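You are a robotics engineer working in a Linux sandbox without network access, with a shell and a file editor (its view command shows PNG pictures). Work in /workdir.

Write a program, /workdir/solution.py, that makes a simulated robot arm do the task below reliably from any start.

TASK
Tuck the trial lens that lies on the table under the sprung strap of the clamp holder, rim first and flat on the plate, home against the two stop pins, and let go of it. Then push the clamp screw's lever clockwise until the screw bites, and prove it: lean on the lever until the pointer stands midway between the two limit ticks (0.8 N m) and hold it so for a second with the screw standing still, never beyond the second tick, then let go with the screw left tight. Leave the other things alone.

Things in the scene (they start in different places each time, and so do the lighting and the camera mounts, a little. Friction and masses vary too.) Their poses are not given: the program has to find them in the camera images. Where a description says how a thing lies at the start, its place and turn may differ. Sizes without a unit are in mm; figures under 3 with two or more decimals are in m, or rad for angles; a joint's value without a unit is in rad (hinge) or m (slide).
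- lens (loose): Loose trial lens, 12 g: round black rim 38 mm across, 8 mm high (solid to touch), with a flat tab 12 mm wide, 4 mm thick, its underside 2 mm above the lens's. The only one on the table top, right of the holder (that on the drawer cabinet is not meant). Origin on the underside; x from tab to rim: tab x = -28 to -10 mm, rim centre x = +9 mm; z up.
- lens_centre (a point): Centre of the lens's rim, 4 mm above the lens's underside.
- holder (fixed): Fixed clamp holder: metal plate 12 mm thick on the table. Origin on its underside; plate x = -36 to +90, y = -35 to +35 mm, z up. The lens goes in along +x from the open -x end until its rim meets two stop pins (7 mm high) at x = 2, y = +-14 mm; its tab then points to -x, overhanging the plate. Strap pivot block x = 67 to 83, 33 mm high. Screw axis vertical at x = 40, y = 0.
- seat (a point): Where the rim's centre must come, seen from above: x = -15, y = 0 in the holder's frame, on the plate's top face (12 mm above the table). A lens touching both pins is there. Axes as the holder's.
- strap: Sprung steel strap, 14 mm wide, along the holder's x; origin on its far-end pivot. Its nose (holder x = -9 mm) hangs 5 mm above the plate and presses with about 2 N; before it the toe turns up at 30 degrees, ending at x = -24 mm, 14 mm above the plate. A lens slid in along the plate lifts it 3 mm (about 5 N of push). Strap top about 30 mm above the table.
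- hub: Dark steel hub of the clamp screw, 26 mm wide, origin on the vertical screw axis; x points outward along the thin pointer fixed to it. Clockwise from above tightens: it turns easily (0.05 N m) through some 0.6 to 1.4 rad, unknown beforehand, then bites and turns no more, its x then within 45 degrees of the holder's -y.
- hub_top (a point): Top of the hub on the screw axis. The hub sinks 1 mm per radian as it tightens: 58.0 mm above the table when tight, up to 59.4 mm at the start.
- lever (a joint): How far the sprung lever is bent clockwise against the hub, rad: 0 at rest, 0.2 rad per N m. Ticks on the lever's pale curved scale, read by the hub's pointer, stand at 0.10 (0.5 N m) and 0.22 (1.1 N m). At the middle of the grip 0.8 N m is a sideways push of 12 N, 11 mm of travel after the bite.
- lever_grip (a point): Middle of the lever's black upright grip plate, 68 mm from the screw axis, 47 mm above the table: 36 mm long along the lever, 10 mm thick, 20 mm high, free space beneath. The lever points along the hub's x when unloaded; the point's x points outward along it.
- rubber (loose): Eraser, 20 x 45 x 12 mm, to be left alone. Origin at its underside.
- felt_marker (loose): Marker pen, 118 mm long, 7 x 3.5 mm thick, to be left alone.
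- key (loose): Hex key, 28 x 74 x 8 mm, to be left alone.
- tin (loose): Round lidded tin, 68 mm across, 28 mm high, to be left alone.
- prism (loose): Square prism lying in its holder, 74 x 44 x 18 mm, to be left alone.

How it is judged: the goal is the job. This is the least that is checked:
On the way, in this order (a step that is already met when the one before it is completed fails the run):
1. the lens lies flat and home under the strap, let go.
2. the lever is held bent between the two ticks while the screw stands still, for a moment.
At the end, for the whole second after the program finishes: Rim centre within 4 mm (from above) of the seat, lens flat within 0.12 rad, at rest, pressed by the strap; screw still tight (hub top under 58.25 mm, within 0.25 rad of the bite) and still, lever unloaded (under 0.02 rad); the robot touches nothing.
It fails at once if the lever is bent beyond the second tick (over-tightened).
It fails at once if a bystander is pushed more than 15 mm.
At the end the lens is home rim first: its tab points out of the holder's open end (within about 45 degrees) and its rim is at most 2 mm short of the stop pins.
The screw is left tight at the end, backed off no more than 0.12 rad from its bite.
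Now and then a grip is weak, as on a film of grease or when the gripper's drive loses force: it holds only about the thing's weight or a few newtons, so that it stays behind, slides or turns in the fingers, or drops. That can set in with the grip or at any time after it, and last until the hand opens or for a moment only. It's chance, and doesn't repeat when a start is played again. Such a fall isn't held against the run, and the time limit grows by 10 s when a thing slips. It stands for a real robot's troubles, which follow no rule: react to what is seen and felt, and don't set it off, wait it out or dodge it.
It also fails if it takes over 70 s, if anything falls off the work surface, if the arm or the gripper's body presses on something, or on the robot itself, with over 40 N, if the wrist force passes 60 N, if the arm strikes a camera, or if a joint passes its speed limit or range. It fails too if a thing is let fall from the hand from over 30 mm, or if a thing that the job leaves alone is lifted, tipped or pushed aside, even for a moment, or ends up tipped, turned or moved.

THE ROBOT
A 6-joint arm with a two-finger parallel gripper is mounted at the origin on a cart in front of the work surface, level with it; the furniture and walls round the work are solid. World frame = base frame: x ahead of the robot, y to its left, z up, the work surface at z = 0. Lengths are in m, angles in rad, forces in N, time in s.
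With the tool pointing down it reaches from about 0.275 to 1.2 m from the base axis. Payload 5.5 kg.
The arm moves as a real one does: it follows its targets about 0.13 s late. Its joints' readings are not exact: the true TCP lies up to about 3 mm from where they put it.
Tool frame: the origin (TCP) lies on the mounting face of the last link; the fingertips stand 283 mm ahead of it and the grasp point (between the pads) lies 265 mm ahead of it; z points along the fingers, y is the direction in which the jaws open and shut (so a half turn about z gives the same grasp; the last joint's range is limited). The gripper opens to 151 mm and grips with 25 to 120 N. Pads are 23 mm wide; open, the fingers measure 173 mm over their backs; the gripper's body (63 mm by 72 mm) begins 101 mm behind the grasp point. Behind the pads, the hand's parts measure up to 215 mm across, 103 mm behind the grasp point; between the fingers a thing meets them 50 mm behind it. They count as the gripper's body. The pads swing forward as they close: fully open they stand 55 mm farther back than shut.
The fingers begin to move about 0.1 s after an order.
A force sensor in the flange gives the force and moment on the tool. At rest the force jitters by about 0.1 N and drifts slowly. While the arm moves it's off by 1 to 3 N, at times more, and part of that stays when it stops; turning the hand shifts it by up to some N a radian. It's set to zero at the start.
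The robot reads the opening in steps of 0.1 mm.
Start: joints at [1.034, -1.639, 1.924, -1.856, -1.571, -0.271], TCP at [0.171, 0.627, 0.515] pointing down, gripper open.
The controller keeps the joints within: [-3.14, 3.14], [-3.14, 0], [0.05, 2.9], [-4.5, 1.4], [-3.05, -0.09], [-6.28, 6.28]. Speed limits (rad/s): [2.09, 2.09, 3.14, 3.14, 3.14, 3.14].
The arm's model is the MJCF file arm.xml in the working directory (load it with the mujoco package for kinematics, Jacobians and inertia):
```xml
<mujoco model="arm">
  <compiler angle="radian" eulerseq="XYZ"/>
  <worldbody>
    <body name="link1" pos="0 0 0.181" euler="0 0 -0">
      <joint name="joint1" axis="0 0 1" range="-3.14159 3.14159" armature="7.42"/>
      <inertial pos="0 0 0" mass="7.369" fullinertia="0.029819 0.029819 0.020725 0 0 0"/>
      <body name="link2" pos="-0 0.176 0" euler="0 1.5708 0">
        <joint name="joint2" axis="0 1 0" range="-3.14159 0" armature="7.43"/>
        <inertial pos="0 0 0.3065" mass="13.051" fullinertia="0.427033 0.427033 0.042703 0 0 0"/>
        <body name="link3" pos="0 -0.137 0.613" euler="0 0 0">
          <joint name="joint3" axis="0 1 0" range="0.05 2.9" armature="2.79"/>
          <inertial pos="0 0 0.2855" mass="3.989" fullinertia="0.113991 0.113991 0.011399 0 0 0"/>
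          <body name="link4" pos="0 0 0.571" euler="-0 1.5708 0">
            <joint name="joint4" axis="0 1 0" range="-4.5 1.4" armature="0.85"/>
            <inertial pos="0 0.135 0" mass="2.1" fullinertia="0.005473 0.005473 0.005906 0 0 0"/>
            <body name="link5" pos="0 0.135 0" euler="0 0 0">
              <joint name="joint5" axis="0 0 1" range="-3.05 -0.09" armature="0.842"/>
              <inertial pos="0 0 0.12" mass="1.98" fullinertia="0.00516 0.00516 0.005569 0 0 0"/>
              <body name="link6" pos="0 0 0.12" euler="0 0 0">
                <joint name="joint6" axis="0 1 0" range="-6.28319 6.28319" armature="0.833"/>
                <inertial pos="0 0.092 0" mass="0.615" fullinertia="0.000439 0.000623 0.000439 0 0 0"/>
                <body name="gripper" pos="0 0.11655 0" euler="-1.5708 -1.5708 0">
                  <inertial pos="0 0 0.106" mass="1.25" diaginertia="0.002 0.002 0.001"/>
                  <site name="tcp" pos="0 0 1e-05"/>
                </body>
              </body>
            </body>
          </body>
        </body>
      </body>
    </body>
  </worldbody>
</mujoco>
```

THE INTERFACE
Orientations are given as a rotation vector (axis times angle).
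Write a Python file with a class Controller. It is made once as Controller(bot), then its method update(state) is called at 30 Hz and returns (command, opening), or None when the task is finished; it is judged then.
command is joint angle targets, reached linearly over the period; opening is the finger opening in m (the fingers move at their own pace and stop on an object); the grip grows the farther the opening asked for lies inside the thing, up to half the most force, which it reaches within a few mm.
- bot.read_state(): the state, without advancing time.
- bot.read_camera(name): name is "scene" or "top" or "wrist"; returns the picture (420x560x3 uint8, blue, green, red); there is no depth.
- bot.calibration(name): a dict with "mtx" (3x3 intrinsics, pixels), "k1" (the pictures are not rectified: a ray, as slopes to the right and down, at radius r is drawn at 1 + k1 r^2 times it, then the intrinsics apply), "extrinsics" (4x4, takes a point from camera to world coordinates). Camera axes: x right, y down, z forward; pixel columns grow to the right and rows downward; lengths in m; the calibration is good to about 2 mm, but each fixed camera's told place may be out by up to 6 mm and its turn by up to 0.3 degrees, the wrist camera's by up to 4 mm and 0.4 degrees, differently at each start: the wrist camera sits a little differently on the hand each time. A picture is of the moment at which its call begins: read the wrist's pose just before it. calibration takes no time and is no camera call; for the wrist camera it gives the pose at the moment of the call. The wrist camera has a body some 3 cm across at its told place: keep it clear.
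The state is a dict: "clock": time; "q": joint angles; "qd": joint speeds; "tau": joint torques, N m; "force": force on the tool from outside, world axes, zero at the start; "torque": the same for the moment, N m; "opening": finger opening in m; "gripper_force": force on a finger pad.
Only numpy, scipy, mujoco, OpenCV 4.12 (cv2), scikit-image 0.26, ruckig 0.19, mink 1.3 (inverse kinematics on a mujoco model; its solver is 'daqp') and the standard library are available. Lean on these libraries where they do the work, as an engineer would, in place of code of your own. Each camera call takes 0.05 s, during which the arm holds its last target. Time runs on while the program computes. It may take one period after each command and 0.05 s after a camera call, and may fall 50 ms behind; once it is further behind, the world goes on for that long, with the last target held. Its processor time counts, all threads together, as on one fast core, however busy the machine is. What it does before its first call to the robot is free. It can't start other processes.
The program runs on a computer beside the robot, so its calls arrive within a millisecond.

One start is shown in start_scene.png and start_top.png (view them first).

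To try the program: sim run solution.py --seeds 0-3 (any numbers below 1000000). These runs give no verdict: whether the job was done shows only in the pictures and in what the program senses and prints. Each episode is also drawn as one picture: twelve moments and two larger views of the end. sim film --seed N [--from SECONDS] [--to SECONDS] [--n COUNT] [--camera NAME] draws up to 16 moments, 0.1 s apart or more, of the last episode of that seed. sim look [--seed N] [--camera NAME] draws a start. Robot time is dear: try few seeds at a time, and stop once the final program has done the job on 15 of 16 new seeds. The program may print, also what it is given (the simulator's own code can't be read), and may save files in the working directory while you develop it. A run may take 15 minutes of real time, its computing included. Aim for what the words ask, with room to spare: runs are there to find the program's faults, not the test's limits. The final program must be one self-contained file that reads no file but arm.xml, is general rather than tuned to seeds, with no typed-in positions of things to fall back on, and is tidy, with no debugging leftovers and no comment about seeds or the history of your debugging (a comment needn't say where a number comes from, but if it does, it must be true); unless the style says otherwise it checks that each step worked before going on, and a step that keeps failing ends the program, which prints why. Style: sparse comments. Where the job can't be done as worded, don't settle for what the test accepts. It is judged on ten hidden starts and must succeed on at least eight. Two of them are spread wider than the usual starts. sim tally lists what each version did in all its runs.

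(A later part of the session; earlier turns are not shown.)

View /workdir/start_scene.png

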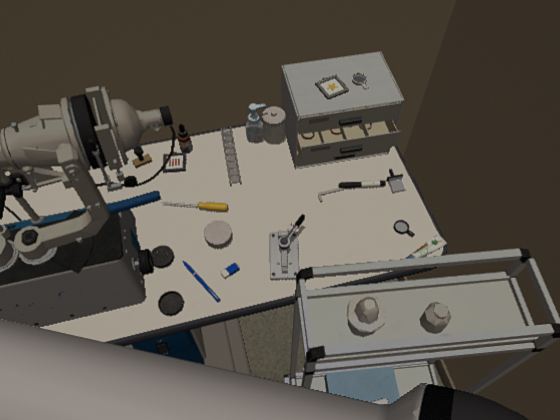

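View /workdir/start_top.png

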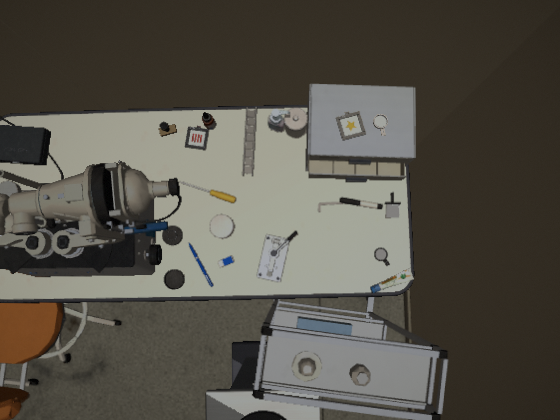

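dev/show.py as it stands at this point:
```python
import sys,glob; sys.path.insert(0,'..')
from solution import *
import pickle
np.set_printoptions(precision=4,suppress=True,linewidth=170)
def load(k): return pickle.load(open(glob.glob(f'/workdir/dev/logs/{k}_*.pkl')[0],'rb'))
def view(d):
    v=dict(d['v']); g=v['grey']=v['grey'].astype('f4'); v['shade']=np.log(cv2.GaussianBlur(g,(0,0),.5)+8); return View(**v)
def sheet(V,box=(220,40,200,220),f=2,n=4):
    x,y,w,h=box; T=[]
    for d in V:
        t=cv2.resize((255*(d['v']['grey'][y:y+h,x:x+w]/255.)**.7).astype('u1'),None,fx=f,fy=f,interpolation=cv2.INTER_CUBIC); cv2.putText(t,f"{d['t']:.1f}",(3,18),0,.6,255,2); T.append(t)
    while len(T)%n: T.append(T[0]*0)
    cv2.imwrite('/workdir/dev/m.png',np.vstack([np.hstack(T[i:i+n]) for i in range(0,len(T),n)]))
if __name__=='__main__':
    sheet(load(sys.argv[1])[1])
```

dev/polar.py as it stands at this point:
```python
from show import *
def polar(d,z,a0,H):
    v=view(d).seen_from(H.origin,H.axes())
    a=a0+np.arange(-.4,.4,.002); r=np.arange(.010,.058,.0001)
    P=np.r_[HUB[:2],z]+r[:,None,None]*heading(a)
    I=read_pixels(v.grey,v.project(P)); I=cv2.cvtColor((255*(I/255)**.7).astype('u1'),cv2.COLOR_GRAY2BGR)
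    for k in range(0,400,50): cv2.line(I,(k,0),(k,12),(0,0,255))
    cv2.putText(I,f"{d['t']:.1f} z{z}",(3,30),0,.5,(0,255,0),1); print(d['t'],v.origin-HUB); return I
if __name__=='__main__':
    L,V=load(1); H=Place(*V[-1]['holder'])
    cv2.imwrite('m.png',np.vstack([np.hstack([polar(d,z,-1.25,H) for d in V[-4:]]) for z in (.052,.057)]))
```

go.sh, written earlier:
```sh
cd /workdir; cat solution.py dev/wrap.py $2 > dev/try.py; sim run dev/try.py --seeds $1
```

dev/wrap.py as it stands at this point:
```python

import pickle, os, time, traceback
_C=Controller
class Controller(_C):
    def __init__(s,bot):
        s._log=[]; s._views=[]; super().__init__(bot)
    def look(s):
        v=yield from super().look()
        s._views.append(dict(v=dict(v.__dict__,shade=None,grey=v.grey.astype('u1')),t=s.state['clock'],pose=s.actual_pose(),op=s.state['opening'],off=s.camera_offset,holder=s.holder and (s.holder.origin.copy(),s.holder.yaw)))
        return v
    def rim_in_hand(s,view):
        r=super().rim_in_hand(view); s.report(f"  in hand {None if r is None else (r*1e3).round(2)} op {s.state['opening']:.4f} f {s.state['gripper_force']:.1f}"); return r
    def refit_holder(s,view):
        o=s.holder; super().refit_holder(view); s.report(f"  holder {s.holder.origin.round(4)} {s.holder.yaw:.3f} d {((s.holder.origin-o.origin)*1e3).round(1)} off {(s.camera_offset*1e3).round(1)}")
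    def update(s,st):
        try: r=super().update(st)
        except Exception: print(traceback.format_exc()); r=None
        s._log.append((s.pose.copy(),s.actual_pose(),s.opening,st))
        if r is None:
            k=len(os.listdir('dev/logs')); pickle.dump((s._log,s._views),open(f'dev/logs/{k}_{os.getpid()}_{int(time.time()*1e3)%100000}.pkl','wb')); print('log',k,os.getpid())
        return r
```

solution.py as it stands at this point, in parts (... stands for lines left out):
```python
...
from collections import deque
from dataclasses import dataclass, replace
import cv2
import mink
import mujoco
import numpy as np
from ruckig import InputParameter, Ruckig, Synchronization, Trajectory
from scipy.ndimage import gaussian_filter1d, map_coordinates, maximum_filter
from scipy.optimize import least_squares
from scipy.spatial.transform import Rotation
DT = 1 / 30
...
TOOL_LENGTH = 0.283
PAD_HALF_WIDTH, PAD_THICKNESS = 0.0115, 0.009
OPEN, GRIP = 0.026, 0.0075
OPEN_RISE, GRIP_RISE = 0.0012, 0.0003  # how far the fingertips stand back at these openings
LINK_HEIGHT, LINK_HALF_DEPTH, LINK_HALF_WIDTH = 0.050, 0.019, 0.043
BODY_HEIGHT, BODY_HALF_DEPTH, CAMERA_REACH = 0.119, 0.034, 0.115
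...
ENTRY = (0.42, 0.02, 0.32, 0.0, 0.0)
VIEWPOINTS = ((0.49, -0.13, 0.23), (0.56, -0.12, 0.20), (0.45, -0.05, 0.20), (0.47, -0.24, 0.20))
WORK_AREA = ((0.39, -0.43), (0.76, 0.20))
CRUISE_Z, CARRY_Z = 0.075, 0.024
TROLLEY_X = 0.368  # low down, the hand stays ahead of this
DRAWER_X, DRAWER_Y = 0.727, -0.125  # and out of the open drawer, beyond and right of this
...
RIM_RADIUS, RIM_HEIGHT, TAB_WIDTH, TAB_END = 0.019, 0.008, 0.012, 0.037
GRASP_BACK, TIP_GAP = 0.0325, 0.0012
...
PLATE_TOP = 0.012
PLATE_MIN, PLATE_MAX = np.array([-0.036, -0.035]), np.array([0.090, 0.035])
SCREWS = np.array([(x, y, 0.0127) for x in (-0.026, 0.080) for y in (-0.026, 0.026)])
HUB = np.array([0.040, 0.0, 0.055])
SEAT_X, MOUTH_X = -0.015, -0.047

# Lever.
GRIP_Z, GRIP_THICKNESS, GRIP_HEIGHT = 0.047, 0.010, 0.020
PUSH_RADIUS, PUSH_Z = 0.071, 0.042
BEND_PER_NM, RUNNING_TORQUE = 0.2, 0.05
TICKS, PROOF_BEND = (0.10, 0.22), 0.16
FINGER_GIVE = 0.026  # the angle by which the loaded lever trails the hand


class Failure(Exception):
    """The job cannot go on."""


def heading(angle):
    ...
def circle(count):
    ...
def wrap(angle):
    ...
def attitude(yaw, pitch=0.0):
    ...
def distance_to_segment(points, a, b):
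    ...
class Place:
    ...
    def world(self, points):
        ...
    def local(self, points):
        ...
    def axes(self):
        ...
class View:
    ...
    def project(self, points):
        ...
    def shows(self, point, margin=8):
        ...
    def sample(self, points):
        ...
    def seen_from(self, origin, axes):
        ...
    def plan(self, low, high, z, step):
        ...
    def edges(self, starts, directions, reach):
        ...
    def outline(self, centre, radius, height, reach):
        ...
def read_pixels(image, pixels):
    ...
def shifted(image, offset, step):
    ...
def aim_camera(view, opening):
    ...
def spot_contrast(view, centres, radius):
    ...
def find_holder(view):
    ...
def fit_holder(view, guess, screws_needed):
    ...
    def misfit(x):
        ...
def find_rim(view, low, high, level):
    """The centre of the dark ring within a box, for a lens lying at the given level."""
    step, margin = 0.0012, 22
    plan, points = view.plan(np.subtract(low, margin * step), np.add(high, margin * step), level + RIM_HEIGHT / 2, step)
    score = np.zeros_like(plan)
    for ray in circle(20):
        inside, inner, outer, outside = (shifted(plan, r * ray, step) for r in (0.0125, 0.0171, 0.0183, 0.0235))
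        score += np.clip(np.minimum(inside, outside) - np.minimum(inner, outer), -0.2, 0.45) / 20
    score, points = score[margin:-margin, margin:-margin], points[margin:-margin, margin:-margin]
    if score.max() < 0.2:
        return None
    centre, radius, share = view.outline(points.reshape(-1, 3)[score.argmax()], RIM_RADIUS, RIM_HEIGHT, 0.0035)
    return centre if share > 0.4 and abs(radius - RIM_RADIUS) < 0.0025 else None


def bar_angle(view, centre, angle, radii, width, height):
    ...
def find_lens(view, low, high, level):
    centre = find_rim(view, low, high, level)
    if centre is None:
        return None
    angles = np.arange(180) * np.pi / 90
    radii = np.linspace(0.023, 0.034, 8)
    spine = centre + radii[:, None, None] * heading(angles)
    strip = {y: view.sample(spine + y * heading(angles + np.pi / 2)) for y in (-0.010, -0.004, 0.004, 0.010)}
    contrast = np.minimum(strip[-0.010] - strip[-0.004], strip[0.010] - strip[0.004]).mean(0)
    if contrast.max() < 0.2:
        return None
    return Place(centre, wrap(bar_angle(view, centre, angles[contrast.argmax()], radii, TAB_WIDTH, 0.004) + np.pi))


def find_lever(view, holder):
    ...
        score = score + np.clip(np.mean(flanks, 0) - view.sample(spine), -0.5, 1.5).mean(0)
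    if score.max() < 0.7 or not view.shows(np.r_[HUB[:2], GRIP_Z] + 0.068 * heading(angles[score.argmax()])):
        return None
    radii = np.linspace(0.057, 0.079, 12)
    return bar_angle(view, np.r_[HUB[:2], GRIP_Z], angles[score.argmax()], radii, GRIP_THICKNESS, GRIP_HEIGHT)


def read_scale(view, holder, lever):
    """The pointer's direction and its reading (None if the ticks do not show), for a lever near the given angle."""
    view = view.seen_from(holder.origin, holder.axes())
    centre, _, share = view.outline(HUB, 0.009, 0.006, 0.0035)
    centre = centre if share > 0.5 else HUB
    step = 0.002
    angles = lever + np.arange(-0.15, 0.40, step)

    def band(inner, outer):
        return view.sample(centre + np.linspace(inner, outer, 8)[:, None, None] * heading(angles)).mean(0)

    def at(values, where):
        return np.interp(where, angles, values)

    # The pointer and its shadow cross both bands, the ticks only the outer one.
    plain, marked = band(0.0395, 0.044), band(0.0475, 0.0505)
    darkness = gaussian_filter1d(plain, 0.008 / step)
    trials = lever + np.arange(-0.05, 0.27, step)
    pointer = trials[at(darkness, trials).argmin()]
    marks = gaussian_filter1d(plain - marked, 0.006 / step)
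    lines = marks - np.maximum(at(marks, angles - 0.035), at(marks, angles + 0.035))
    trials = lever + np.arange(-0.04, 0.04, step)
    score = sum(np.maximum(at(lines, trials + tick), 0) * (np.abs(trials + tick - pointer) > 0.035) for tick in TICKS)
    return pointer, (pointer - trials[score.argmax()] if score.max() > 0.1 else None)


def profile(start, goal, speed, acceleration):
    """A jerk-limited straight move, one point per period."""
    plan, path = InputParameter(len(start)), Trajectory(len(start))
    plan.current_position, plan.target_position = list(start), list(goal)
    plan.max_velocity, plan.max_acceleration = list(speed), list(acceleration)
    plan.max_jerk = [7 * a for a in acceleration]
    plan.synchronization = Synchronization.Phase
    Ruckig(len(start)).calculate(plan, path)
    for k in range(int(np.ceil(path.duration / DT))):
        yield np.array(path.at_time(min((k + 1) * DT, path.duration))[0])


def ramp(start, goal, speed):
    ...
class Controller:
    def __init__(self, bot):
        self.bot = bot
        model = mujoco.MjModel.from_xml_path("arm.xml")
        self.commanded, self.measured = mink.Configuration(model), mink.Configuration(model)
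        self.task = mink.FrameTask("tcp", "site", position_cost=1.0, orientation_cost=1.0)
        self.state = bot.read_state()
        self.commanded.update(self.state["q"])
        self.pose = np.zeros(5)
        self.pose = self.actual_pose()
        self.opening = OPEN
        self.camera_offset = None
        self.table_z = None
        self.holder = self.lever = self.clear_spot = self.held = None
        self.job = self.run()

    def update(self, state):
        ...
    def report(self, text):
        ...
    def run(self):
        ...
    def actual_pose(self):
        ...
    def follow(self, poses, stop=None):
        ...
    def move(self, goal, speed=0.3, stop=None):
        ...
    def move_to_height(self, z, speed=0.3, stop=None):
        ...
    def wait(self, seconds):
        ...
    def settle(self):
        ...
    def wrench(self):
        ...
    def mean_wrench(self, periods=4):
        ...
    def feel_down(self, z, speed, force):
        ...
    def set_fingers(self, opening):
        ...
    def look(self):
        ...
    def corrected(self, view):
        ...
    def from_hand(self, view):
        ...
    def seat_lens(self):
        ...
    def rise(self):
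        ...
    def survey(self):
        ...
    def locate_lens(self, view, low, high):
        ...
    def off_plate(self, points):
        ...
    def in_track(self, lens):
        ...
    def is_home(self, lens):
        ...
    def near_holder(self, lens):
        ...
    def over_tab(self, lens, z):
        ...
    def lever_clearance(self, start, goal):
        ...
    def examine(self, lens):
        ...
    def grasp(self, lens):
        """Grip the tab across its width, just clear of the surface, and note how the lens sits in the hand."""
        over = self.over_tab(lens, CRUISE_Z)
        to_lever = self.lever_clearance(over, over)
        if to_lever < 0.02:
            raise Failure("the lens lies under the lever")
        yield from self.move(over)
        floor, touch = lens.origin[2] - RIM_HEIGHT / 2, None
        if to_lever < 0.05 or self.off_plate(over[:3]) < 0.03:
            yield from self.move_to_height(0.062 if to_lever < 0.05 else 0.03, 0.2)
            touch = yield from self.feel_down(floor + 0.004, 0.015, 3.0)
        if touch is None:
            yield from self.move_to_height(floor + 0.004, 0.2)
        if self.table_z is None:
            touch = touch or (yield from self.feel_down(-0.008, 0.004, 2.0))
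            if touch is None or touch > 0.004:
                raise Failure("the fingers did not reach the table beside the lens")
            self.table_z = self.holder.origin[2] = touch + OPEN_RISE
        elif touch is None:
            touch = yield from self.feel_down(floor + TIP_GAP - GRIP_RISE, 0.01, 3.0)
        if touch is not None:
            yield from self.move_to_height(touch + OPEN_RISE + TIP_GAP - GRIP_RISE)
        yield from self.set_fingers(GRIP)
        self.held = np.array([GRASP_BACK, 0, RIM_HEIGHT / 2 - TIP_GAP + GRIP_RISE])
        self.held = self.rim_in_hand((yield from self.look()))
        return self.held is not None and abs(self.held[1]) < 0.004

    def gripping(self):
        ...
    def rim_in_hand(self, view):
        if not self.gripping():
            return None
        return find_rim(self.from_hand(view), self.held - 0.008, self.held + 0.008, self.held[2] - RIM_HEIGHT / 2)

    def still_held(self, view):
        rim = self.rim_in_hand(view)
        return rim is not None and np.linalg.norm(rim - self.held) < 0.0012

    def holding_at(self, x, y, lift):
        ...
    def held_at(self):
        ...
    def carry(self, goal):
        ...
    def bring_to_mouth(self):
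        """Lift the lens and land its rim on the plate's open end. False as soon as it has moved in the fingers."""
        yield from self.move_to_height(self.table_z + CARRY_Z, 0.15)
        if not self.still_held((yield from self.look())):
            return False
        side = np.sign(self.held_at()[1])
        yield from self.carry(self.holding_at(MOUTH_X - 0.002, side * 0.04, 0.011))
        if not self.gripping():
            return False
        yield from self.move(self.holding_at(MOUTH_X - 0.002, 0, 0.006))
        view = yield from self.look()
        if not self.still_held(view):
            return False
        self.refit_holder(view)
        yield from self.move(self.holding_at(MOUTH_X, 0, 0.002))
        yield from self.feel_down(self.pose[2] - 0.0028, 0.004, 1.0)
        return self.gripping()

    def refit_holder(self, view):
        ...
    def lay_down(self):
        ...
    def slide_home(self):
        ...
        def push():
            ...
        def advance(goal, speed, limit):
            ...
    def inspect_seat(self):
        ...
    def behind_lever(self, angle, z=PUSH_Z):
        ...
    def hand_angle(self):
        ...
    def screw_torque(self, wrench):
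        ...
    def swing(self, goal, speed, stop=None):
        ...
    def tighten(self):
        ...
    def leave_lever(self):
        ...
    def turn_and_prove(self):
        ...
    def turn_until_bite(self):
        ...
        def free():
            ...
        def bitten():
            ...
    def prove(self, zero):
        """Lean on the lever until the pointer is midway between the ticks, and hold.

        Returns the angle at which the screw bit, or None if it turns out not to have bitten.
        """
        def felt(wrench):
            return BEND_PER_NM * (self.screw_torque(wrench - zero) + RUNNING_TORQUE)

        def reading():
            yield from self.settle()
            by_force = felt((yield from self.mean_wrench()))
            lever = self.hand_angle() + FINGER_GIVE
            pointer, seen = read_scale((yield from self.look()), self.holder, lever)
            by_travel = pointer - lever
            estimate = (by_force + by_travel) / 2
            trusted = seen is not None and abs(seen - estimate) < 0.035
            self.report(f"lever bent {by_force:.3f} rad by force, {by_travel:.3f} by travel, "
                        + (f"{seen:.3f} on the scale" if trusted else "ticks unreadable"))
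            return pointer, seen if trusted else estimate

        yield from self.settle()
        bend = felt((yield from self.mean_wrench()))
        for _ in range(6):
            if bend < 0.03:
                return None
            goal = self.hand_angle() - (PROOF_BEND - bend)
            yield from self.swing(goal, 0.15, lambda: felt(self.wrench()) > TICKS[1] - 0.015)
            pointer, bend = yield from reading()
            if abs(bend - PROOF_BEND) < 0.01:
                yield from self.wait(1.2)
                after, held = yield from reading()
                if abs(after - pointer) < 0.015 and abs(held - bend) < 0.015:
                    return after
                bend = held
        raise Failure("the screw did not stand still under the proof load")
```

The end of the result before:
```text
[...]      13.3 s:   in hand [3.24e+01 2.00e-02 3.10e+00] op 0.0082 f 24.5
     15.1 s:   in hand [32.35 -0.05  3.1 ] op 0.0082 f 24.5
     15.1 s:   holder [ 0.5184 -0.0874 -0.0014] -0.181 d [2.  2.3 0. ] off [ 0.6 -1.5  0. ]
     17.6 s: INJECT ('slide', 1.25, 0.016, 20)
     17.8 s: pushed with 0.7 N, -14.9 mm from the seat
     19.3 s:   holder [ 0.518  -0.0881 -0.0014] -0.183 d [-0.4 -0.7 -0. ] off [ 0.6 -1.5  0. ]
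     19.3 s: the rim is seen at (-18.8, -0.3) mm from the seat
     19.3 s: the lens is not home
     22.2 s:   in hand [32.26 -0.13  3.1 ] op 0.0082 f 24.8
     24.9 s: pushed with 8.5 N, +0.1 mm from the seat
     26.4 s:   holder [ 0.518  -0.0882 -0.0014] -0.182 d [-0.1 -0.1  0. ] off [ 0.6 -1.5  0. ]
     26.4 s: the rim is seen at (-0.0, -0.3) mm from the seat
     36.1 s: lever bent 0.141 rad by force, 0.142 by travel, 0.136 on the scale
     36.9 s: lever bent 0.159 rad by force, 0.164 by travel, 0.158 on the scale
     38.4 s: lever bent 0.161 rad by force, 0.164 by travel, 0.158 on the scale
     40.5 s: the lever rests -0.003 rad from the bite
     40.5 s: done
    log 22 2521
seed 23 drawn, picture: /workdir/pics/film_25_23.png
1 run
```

```bash
cd /workdir/dev; python -c "
from show import *
L,V=load(20); sheet(V[2:9],(250,110,130,140),4,4)
for p,a,o,st in L[::2]:
  if 15.2<st['clock']<18.6: print(round(st['clock'],2),a[:3],st['force'].round(1),st['opening'],round(st['gripper_force'],1))
"
```

View /workdir/dev/m.png

```text
15.28 [ 0.5044 -0.1997  0.0226] [ 0.8 -5.3 -0.3] 0.00819 24.4
15.35 [ 0.5043 -0.1997  0.0226] [ 0.8 -5.7 -0.2] 0.00819 24.4
15.42 [ 0.5043 -0.1994  0.0226] [ 1.1 -5.5 -0.2] 0.00819 24.4
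15.48 [ 0.5042 -0.1982  0.0226] [ 0.3 -6.2 -0.6] 0.00819 24.4
15.55 [ 0.5039 -0.1956  0.0226] [ 0.9 -6.3 -0.7] 0.00819 24.4
15.62 [ 0.5034 -0.1912  0.0226] [ 1.2 -6.2 -0.2] 0.00819 24.4
15.68 [ 0.5026 -0.1848  0.0226] [ 2.  -5.8 -0.1] 0.00819 24.4
15.75 [ 0.5016 -0.1764  0.0226] [ 1.5 -6.7  0. ] 0.00819 24.4
15.82 [ 0.5005 -0.1662  0.0226] [ 1.7 -5.8 -0. ] 0.00819 24.4
15.88 [ 0.4991 -0.1546  0.0226] [ 1.9 -5.1 -0.7] 0.00819 24.4
15.95 [ 0.4977 -0.1426  0.0226] [ 0.8 -4.4  0.1] 0.00819 24.4
16.02 [ 0.4963 -0.1308  0.0226] [ 0.7 -3.9  0.4] 0.00819 24.4
16.08 [ 0.4949 -0.1203  0.0225] [ 1.6 -2.8  0.7] 0.00819 24.4
16.15 [ 0.4938 -0.1113  0.0225] [ 1.  -2.8  0.3] 0.00819 24.4
16.22 [ 0.493  -0.1044  0.0225] [ 1.4 -2.8  0.8] 0.00819 24.4
16.28 [ 0.4923 -0.0994  0.0225] [ 1.6 -3.1 -0.6] 0.00819 24.4
16.35 [ 0.4919 -0.0963  0.0225] [ 1.4 -2.2  0. ] 0.00819 24.4
16.42 [ 0.4917 -0.0947  0.0225] [ 2.3 -2.6 -0.3] 0.00819 24.4
16.48 [ 0.4916 -0.094   0.0225] [ 1.9 -3.   0.1] 0.010584 4.2
16.55 [ 0.4915 -0.093   0.0225] [ 2.4 -3.6  0.3] 0.008316 23.4
16.62 [ 0.491  -0.0905  0.0222] [ 2.3 -4.7 -0.4] 0.00819 24.0
16.68 [ 0.49   -0.0854  0.0215] [ 2.1 -4.1  0.2] 0.00819 24.1
16.75 [ 0.4884 -0.0782  0.0206] [ 2.4 -3.8 -0.3] 0.00819 24.1
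16.82 [ 0.4866 -0.0701  0.0195] [ 2.  -2.4 -0.2] 0.00819 24.1
16.88 [ 0.4851 -0.0632  0.0186] [ 1.7 -2.   1.2] 0.00819 24.2
16.95 [ 0.4841 -0.0586  0.0181] [ 1.6 -2.5  2.2] 0.00819 24.3
17.02 [ 0.4837 -0.0563  0.0179] [ 1.6 -3.4  1.7] 0.00819 24.3
17.08 [ 0.4835 -0.0553  0.0178] [ 2.1 -3.2  2.2] 0.00819 24.3
17.15 [ 0.4835 -0.0549  0.0177] [ 2.  -3.2  2. ] 0.00819 24.3
17.27 [ 0.4834 -0.0547  0.0177] [ 2.  -3.4  2.1] 0.00819 24.3
17.33 [ 0.4835 -0.0547  0.0176] [ 1.1 -3.1  2.3] 0.00819 24.4
17.4 [ 0.4839 -0.0545  0.0171] [ 0.8 -2.8  3.3] 0.00819 24.5
17.47 [ 0.485  -0.0542  0.0159] [ 0.8 -3.2  4.1] 0.00819 24.6
17.53 [ 0.4859 -0.0539  0.0149] [ 0.8 -2.9  5.5] 0.00819 24.8
17.6 [ 0.4864 -0.0538  0.0143] [-0.  -3.2  5.3] 0.00819 24.8
17.67 [ 0.4867 -0.0537  0.014 ] [ 0.2 -3.   4.6] 0.00819 24.7
17.73 [ 0.4867 -0.0536  0.0139] [ 0.1 -3.2  4.9] 0.00819 24.8
17.8 [ 0.4868 -0.0536  0.0138] [ 0.3 -3.2  5.1] 0.00819 24.8
17.87 [ 0.4868 -0.0536  0.0138] [ 0.  -3.2  4.9] 0.00819 24.8
17.93 [ 0.4868 -0.0536  0.0138] [-0.  -3.1  5.3] 0.00819 24.8
18.0 [ 0.4868 -0.0536  0.0136] [-0.3 -3.   5.3] 0.00819 24.8
18.07 [ 0.4868 -0.0536  0.0134] [-0.3 -3.   5.8] 0.00819 24.8
18.13 [ 0.4869 -0.0537  0.0132] [ 0.1 -3.   5.1] 0.00819 24.7
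18.2 [ 0.4869 -0.0536  0.013 ] [-0.1 -3.   5.6] 0.00819 24.8
18.27 [ 0.4869 -0.0536  0.0127] [ 0.  -3.1  5.7] 0.00819 24.8
18.33 [ 0.4869 -0.0536  0.0124] [-0.3 -3.3  6. ] 0.00819 24.8
18.4 [ 0.4869 -0.0537  0.0122] [-0.3 -3.   6.7] 0.00819 24.9
18.47 [ 0.4869 -0.0537  0.0123] [-0.1 -2.6  6.3] 0.00819 24.8
18.53 [ 0.487  -0.0536  0.0126] [ 0.3 -2.8  5.6] 0.00819 24.7
```

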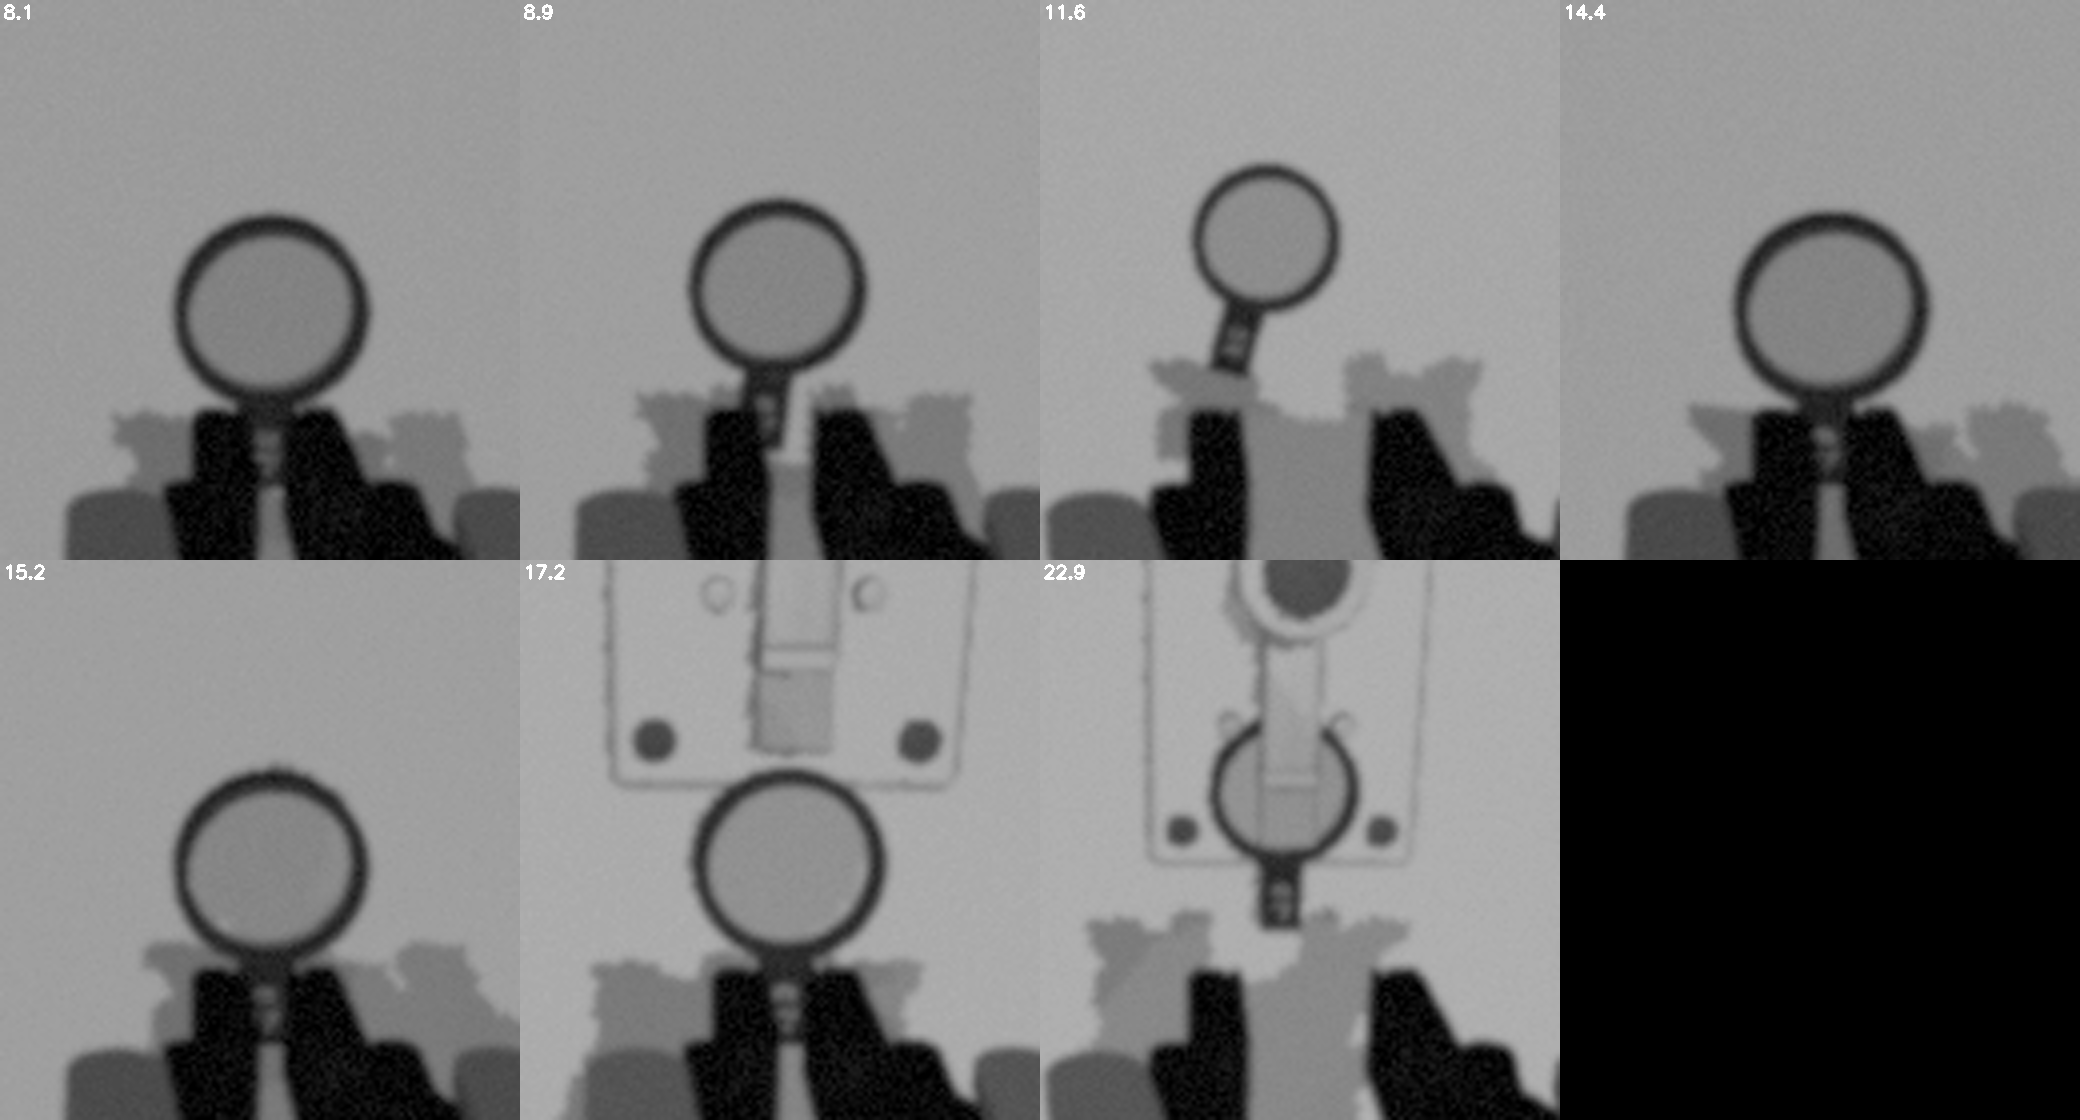

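```bash
cd /workdir; python - <<'E'
s=open('solution.py').read()
def rep(a,b):
    global s
    assert s.count(a)==1,a
    s=s.replace(a,b)
rep('"""The centre of the dark ring within a box, for a lens lying at the given level."""','"""The centre and apparent radius of the dark ring within a box, for a lens lying at the given level."""')
rep('''    if score.max() < 0.2:
        return None
    centre, radius''','''    if score.max() < 0.2:
        return None, None
    centre, radius''')
rep("    return centre if share > 0.4 and abs(radius - RIM_RADIUS) < 0.0025 else None","    return (centre, radius) if share > 0.4 and abs(radius - RIM_RADIUS) < 0.0025 else (None, None)")
rep("    centre = find_rim(view, low, high, level)","    centre, _ = find_rim(view, low, high, level)")
rep("self.clear_spot = self.held = None","self.clear_spot = None\n        self.held = self.held_radius = None")
rep("        self.held = self.rim_in_hand(","        self.held, self.held_radius = self.rim_in_hand(")
rep('''        if not self.gripping():
            return None
''','''        if not self.gripping():
            return None, None
''')
rep('''        rim = self.rim_in_hand(view)
        return rim is not None and np.linalg.norm(rim - self.held) < 0.0012
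''','''        """A lens that has slid or turned shows elsewhere; one that droops looks smaller."""
        rim, radius = self.rim_in_hand(view)
        return rim is not None and np.linalg.norm(rim - self.held) < 0.0012 and radius > self.held_radius - 0.0005
''')
rep('''side * 0.04, 0.011))
        if not self.gripping():''','''side * 0.053, 0.011))
        if not self.still_held((yield from self.look())):''')
open('solution.py','w').write(s)
E
cd dev; python -c "
from show import *
for k in range(1,23):
  o=[]
  for d in load(k)[1]:
    if .0077<d['op']<.011:
      p=d['pose']; c=np.array([.0325,0,.0031]); r,s=find_rim(view(d).seen_from(p[:3],attitude(*p[3:])),c-.008,c+.008,-.0009); o.append('%.1f/%.2f'%(r[0]*1e3,s*1e3))
  print(k,*o)
"; cd ..; python -m pyflakes solution.py 2>&1 | head; awk 'length>122' solution.py; sim run solution.py --seeds 1000-1007
```

```text
1 32.2/18.36 32.3/18.49 32.6/18.36
2 31.8/18.31 32.1/18.26 32.2/18.47
3 31.9/18.41 31.9/18.45 32.0/18.54
4 32.7/18.15 33.0/18.27 32.6/18.33
5 32.9/18.16 33.1/18.09 33.3/18.13
6 32.5/18.53 32.7/18.45 32.8/18.51
7 31.9/18.41 31.9/18.45 32.0/18.54
8 31.8/18.31 32.1/18.26 32.2/18.47
9 32.7/18.15 33.0/18.26 32.8/18.27
10 32.2/18.47 32.4/18.50 32.6/18.49 32.5/18.45 32.8/18.50 32.7/18.61
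11 32.3/18.23 32.4/18.22 33.0/18.27 33.2/18.23 33.2/18.21
12 32.0/18.52 32.1/18.51 32.1/18.52 31.6/19.36 32.4/18.55 32.6/18.55 32.6/18.52
13 32.2/18.22 32.5/18.27 32.5/18.28 30.9/18.97 32.5/18.27 32.8/18.23 32.8/18.24
14
15 32.3/18.58 32.5/18.43 32.6/18.55
16 31.5/18.15 31.5/18.18 31.6/18.28
17 32.0/18.13 32.1/18.19 32.1/18.29
18 32.1/18.51 32.4/18.52 32.4/18.57
19 32.2/18.20 32.5/18.26 32.5/18.25
20 31.8/18.40 32.4/18.40 32.6/18.44 33.4/18.21
21 31.9/18.51 32.0/18.50 32.0/18.50 30.8/19.22 32.2/18.53 32.3/18.48 32.4/18.48
22 32.0/18.53 32.3/18.53 32.4/18.48 32.4/18.55 32.3/18.61
seed 1000: ran (36.67 s)
  peaks (forces smoothed over 0.04 s; joint_speed as a share of its limit): {'wrist_N': 10.59, 'joint_speed': 0.68}
  printed:
      8.9 s: the lens slipped
     19.6 s: pushed with 8.4 N, +0.0 mm from the seat
     21.1 s: the rim is seen at (-0.1, +0.1) mm from the seat
     30.9 s: lever bent 0.131 rad by force, 0.164 by travel, 0.144 on the scale
     31.7 s: lever bent 0.147 rad by force, 0.180 by travel, 0.160 on the scale
     33.1 s: lever bent 0.146 rad by force, 0.178 by travel, 0.160 on the scale
     35.3 s: the lever rests -0.017 rad from the bite
     35.3 s: done
seed 1001: ran (32.84 s, 0.06 s of it while the program computed)
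  peaks (forces smoothed over 0.04 s; joint_speed as a share of its limit): {'wrist_N': 12.77, 'joint_speed': 0.68}
  printed:
     15.5 s: pushed with 8.2 N, +0.6 mm from the seat
     17.0 s: the rim is seen at (+0.1, +0.0) mm from the seat
     27.1 s: lever bent 0.143 rad by force, 0.140 by travel, 0.142 on the scale
     27.9 s: lever bent 0.157 rad by force, 0.154 by travel, 0.160 on the scale
     29.3 s: lever bent 0.158 rad by force, 0.156 by travel, 0.164 on the scale
     31.5 s: the lever rests +0.009 rad from the bite
     31.5 s: done
seed 1002: ran (32.55 s)
  peaks (forces smoothed over 0.04 s; joint_speed as a share of its limit): {'wrist_N': 12.08, 'joint_speed': 0.68}
  printed:
     15.7 s: pushed with 8.7 N, -0.3 mm from the seat
     17.2 s: the rim is seen at (-0.0, -0.1) mm from the seat
     26.8 s: lever bent 0.141 rad by force, 0.144 by travel, 0.140 on the scale
     27.6 s: lever bent 0.149 rad by force, 0.164 by travel, 0.158 on the scale
     29.0 s: lever bent 0.151 rad by force, 0.162 by travel, 0.156 on the scale
     31.2 s: the lever rests +0.003 rad from the bite
     31.2 s: done
seed 1003: ran (31.72 s)
  peaks (forces smoothed over 0.04 s; joint_speed as a share of its limit): {'wrist_N': 12.03, 'joint_speed': 0.68}
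  printed:
     15.3 s: pushed with 8.1 N, +0.6 mm from the seat
     16.8 s: the rim is seen at (+0.1, +0.1) mm from the seat
     25.9 s: lever bent 0.140 rad by force, 0.134 by travel, 0.138 on the scale
     26.7 s: lever bent 0.155 rad by force, 0.156 by travel, 0.150 on the scale
     28.2 s: lever bent 0.158 rad by force, 0.156 by travel, 0.150 on the scale
     30.4 s: the lever rests +0.006 rad from the bite
     30.4 s: done
seed 1004: ran (34.68 s)
  peaks (forces smoothed over 0.04 s; joint_speed as a share of its limit): {'wrist_N': 15.7, 'joint_speed': 0.68}
  printed:
     15.5 s: pushed with 9.3 N, +0.1 mm from the seat
     17.0 s: the rim is seen at (+0.2, +0.1) mm from the seat
     27.2 s: lever bent 0.131 rad by force, 0.124 by travel, 0.126 on the scale
     28.1 s: lever bent 0.157 rad by force, -0.016 by travel, ticks unreadable
     29.4 s: lever bent 0.191 rad by force, -0.024 by travel, ticks unreadable
     30.1 s: lever bent 0.188 rad by force, -0.024 by travel, ticks unreadable
     30.8 s: lever bent 0.190 rad by force, 0.058 by travel, ticks unreadable
     31.5 s: lever bent 0.197 rad by force, -0.032 by travel, ticks unreadable
     33.4 s: giving up: the screw did not stand still under the proof load
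seed 1005: ran (32.93 s)
  peaks (forces smoothed over 0.04 s; joint_speed as a share of its limit): {'wrist_N': 11.75, 'joint_speed': 0.68}
  printed:
     15.7 s: pushed with 8.1 N, -0.2 mm from the seat
     17.2 s: the rim is seen at (+0.2, -0.1) mm from the seat
     27.9 s: lever bent 0.139 rad by force, 0.162 by travel, 0.150 on the scale
     29.4 s: lever bent 0.139 rad by force, 0.162 by travel, 0.150 on the scale
     31.6 s: the lever rests -0.022 rad from the bite
     31.6 s: done
seed 1006: ran (32.0 s)
  peaks (forces smoothed over 0.04 s; joint_speed as a share of its limit): {'wrist_N': 11.43, 'joint_speed': 0.68}
  printed:
     15.9 s: pushed with 8.9 N, +0.7 mm from the seat
     17.4 s: the rim is seen at (+0.1, +0.0) mm from the seat
     27.0 s: lever bent 0.135 rad by force, 0.154 by travel, 0.156 on the scale
     28.5 s: lever bent 0.134 rad by force, 0.152 by travel, 0.156 on the scale
     30.6 s: the lever rests +0.008 rad from the bite
     30.6 s: done
seed 1007: ran (32.03 s)
  peaks (forces smoothed over 0.04 s; joint_speed as a share of its limit): {'wrist_N': 10.93, 'joint_speed': 0.68}
  printed:
     15.6 s: pushed with 9.4 N, +0.5 mm from the seat
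     17.1 s: the rim is seen at (+0.1, +0.1) mm from the seat
     27.1 s: lever bent 0.137 rad by force, 0.148 by travel, 0.152 on the scale
     28.5 s: lever bent 0.139 rad by force, 0.148 by travel, 0.154 on the scale
     30.7 s: the lever rests +0.007 rad from the bite
     30.7 s: done
seed 1000 drawn, picture: /workdir/pics/film_33_1000.png
seed 1001 drawn, picture: /workdir/pics/film_33_1001.png
seed 1002 drawn, picture: /workdir/pics/film_33_1002.png
seed 1003 drawn, picture: /workdir/pics/film_33_1003.png
seed 1004 drawn, picture: /workdir/pics/film_33_1004.png
seed 1005 drawn, picture: /workdir/pics/film_33_1005.png
seed 1006 drawn, picture: /workdir/pics/film_33_1006.png
seed 1007 drawn, picture: /workdir/pics/film_33_1007.png
8 run
```

```bash
cd /workdir; python - <<'E'
s=open('dev/wrap.py').read()
s=s.replace("r=super().rim_in_hand(view); s.report","R=super().rim_in_hand(view); r=R[0]; s.report").replace("{s.state['gripper_force']:.1f}\"); return r","{s.state['gripper_force']:.1f}\"); return R")
open('dev/wrap.py','w').write(s)
E
bash dev/go.sh 1004 | tail -14; cd dev; python -c "
from polar import *
L,V=load(23); H=Place(*V[-1]['holder']); a=V[-2]['pose'][3]-H.yaw+np.pi+.1
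W=[d for d in V if d['op']<.001][:4]
cv2.imwrite('m.png',np.vstack([np.hstack([polar(d,.055,a,H) for d in W]),np.hstack([cv2.cvtColor(cv2.resize(d['v']['grey'][130:230,250:350],(400,400),interpolation=cv2.INTER_CUBIC),8) for d in W])]))
for d in W: v=view(d).seen_from(H.origin,H.axes()); print(v.outline(HUB,.009,.006,.0035))
"
```

View /workdir/dev/m.png

```text
     16.7 s:   holder [ 0.5269 -0.0519 -0.0012] -0.046 d [3.  2.9 0. ] off [ 0.4 -2.3  0. ]
     21.1 s: pushed with 8.6 N, +0.0 mm from the seat
     22.6 s:   holder [ 0.5263 -0.0529 -0.0012] -0.044 d [-0.5 -1.   0. ] off [ 0.4 -2.3  0. ]
     22.6 s: the rim is seen at (+0.3, +0.1) mm from the seat
     32.8 s: lever bent 0.137 rad by force, 0.132 by travel, 0.130 on the scale
     33.6 s: lever bent 0.156 rad by force, -0.032 by travel, ticks unreadable
     34.9 s: lever bent 0.187 rad by force, 0.020 by travel, ticks unreadable
     35.7 s: lever bent 0.195 rad by force, -0.026 by travel, ticks unreadable
     36.4 s: lever bent 0.191 rad by force, 0.006 by travel, ticks unreadable
     37.0 s: lever bent 0.195 rad by force, 0.006 by travel, ticks unreadable
     38.9 s: giving up: the screw did not stand still under the proof load
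    log 23 2742
seed 1004 drawn, picture: /workdir/pics/film_34_1004.png
1 run
32.7667 [-0.0121  0.0282  0.21  ]
33.65 [-0.0112  0.0285  0.2101]
34.9 [-0.0078  0.0294  0.2107]
35.6833 [-0.0075  0.0294  0.2107]
(array([ 0.0378, -0.0007,  0.055 ]), np.float64(0.008543412622291933), np.float64(0.9166666666666666))
(array([ 0.0377, -0.0006,  0.055 ]), np.float64(0.008536160985084924), np.float64(0.9583333333333334))
(array([ 0.0377, -0.0004,  0.055 ]), np.float64(0.008544743624841854), np.float64(0.9375))
(array([ 0.0377, -0.0004,  0.055 ]), np.float64(0.008520569932000824), np.float64(0.9583333333333334))
```

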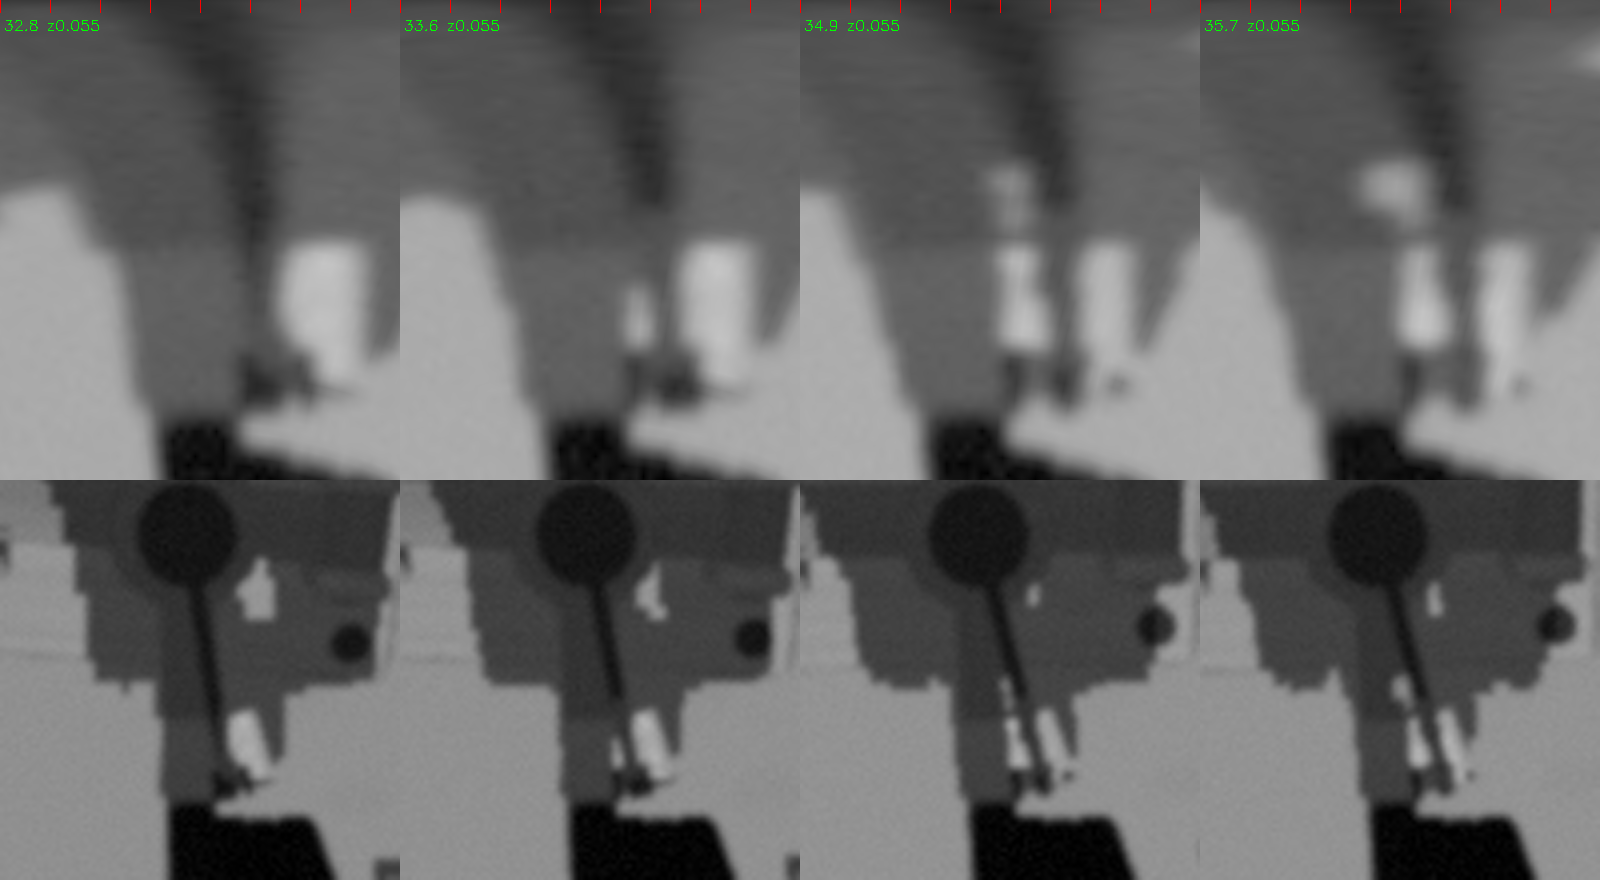

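```bash
cd /workdir; python - <<'E'
s=open('solution.py').read()
def rep(a,b):
    global s
    assert s.count(a)==1,a
    s=s.replace(a,b)
def between(a,b,new):
    global s
    i=s.index(a); j=s.index(b,i) if b else len(s); s=s[:i]+new+s[j:]
between("def read_scale(","def profile(",'''def read_scale(view, holder, lever, bend):
    """The pointer's direction and its reading on the scale, sought near the expected lever angle and bend.

    Either is None if it does not show.
    """
    view = view.seen_from(holder.origin, holder.axes())
    centre, _, share = view.outline(HUB, 0.009, 0.006, 0.0035)
    centre = centre if share > 0.5 else HUB
    step = 0.002

    def spokes(inner, outer, angles, aside=0.0):
        radii = np.linspace(inner, outer, 24)[:, None, None]
        return view.sample(centre + radii * heading(angles) + aside * heading(angles + np.pi / 2))

    trials = lever + bend + np.arange(-0.04, 0.06, step)
    left, middle, right = (spokes(0.022, 0.045, trials, aside) for aside in (0.0018, 0.0, -0.0018))
    line = gaussian_filter1d(np.clip(np.minimum(left, right) - middle, -0.1, 0.5).mean(0), 2, mode="nearest")
    if line.max() < 0.1:
        return None, None
    pointer = trials[line.argmax()]

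    # The pointer and its shadow cross both bands, the ticks only the outer one.
    angles = lever + np.arange(-0.05, 0.35, step)
    marks = gaussian_filter1d((spokes(0.0395, 0.044, angles) - spokes(0.0475, 0.0505, angles)).mean(0), 0.006 / step)
    lines = marks - np.maximum(np.interp(angles - 0.035, angles, marks), np.interp(angles + 0.035, angles, marks))
    lines = np.maximum(lines, 0) * (np.abs(angles - pointer) > 0.035)
    trials = lever + np.arange(-0.04, 0.04, step)
    score = sum(np.interp(trials + tick, angles, lines) for tick in TICKS)
    return pointer, (pointer - trials[score.argmax()] if score.max() > 0.1 else None)


''')
between("        def reading():",None,'''        def reading():
            """The bend by force, put right by what the camera has shown so far; and the pointer's direction."""
            yield from self.settle()
            by_force = felt((yield from self.mean_wrench()))
            lever = self.hand_angle() + FINGER_GIVE
            pointer, seen = read_scale((yield from self.look()), self.holder, lever, by_force)
            trusted = seen is not None and -0.02 < seen - by_force < 0.04
            if trusted:
                errors.append(seen - by_force)
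            self.report(f"lever bent {by_force:.3f} rad by force, "
                        + (f"{seen:.3f} on the scale" if trusted else "scale unreadable"))
            return by_force, by_force + (np.mean(errors) if errors else 0.0), pointer

        errors = deque(maxlen=3)
        yield from self.settle()
        bend = felt((yield from self.mean_wrench()))
        for _ in range(6):
            if bend < 0.03:
                return None
            goal = self.hand_angle() - 1.1 * (PROOF_BEND - bend)
            yield from self.swing(goal, 0.15, lambda: goal < self.hand_angle() and felt(self.wrench()) > FELT_LIMIT)
            load, bend, pointer = yield from reading()
            if abs(bend - PROOF_BEND) < 0.008:
                yield from self.wait(1.2)
                load_after, bend, pointer_after = yield from reading()
                turned = pointer is not None and pointer_after is not None and abs(pointer_after - pointer) > 0.015
                if not turned and abs(load_after - load) < 0.012:
                    return self.hand_angle() + FINGER_GIVE + bend
        raise Failure("the screw did not stand still under the proof load")
''')
rep("TICKS, PROOF_BEND = (0.10, 0.22), 0.16\n","TICKS, PROOF_BEND, FELT_LIMIT = (0.10, 0.22), 0.16, 0.185\n")
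open('solution.py','w').write(s)
E
cd dev; cat > sc.py <<'E'
from show import *
import solution as S, inspect
src=inspect.getsource(S).replace("    if line.max() < 0.1:","    global Q; Q=line.max()\n    if line.max() < 0.1:").replace("    return pointer, (pointer - t","    Q=(round(float(Q),2),round(float(score.max()),2))\n    return pointer, (pointer - t")
G={'__name__':'solution'}; exec(src,G)
for k in (5,6,7,8,9,10,11,12,13,15,16,17,18,19,20,21,22,23):
  L,V=load(k); H=Place(*V[-1]['holder']); o=[]; W=[d for d in V if d['op']<.001 and d['pose'][2]<.05]
  h1=None
  for d in W[:4]:
      h=d['pose'][3]-H.yaw+np.pi+FINGER_GIVE; h1=h1 or h
      p,b=G['read_scale'](G['View'](**view(d).__dict__),H,h,.135+.85*(h1-h)); o.append(f"{p and round(p-h,3)}/{b and round(b,3)} {G['Q']}")
  print(k,*o,sep=' | ')
E
python sc.py
```

```text
5 | 0.133/0.127 (0.37, 0.23) | 0.167/0.157 (0.33, 0.21) | 0.165/0.153 (0.33, 0.24)
6 | 0.121/0.137 (0.26, 0.29) | 0.149/0.157 (0.23, 0.29) | 0.149/0.155 (0.24, 0.36)
7 | 0.123/0.123 (0.42, 0.38) | 0.157/0.155 (0.41, 0.73) | 0.157/0.155 (0.41, 0.73)
8 | 0.155/0.137 (0.39, 0.4) | 0.176/0.158 (0.39, 0.27) | 0.178/0.16 (0.4, 0.25)
9 | 0.123/0.143 (0.35, 0.4) | 0.14/0.154 (0.36, 0.39) | 0.14/0.156 (0.36, 0.39)
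10 | 0.135/0.143 (0.32, 0.44) | 0.156/0.164 (0.32, 0.43) | 0.154/0.162 (0.31, 0.36)
11 | 0.135/0.127 (0.35, 0.26) | 0.168/0.16 (0.32, 0.25) | 0.17/0.158 (0.33, 0.22)
12 | 0.141/0.137 (0.45, 0.49) | 0.16/0.15 (0.43, 0.66) | 0.172/0.162 (0.44, 0.62) | 0.162/0.152 (0.45, 0.64)
13 | 0.129/0.137 (0.45, 0.3) | 0.16/0.16 (0.47, 0.46) | 0.158/0.158 (0.48, 0.46)
15 | 0.143/0.149 (0.24, 0.45) | 0.141/0.145 (0.24, 0.38)
16 | 0.153/0.153 (0.47, 0.51) | 0.153/0.151 (0.47, 0.49)
17 | 0.147/0.141 (0.39, 0.64) | 0.158/0.152 (0.38, 0.44) | 0.158/0.152 (0.38, 0.46)
18 | 0.105/0.119 (0.33, 0.27) | 0.142/0.148 (0.31, 0.4) | 0.14/0.148 (0.31, 0.37)
19 | 0.135/0.137 (0.46, 0.42) | 0.154/0.154 (0.48, 0.55) | 0.154/0.156 (0.48, 0.55)
20 | 0.135/0.137 (0.48, 0.66) | 0.155/0.157 (0.48, 0.81) | 0.156/0.16 (0.48, 0.84)
21 | 0.151/0.137 (0.29, 0.49) | 0.168/0.148 (0.3, 0.5) | 0.168/0.146 (0.3, 0.52)
22 | 0.147/0.139 (0.36, 0.56) | 0.167/0.161 (0.35, 0.65) | 0.167/0.163 (0.35, 0.61)
23 | 0.139/0.137 (0.29, 0.34) | 0.178/0.168 (0.3, 0.34) | 0.246/0.208 (0.39, 0.28) | 0.255/0.217 (0.4, 0.23)
```

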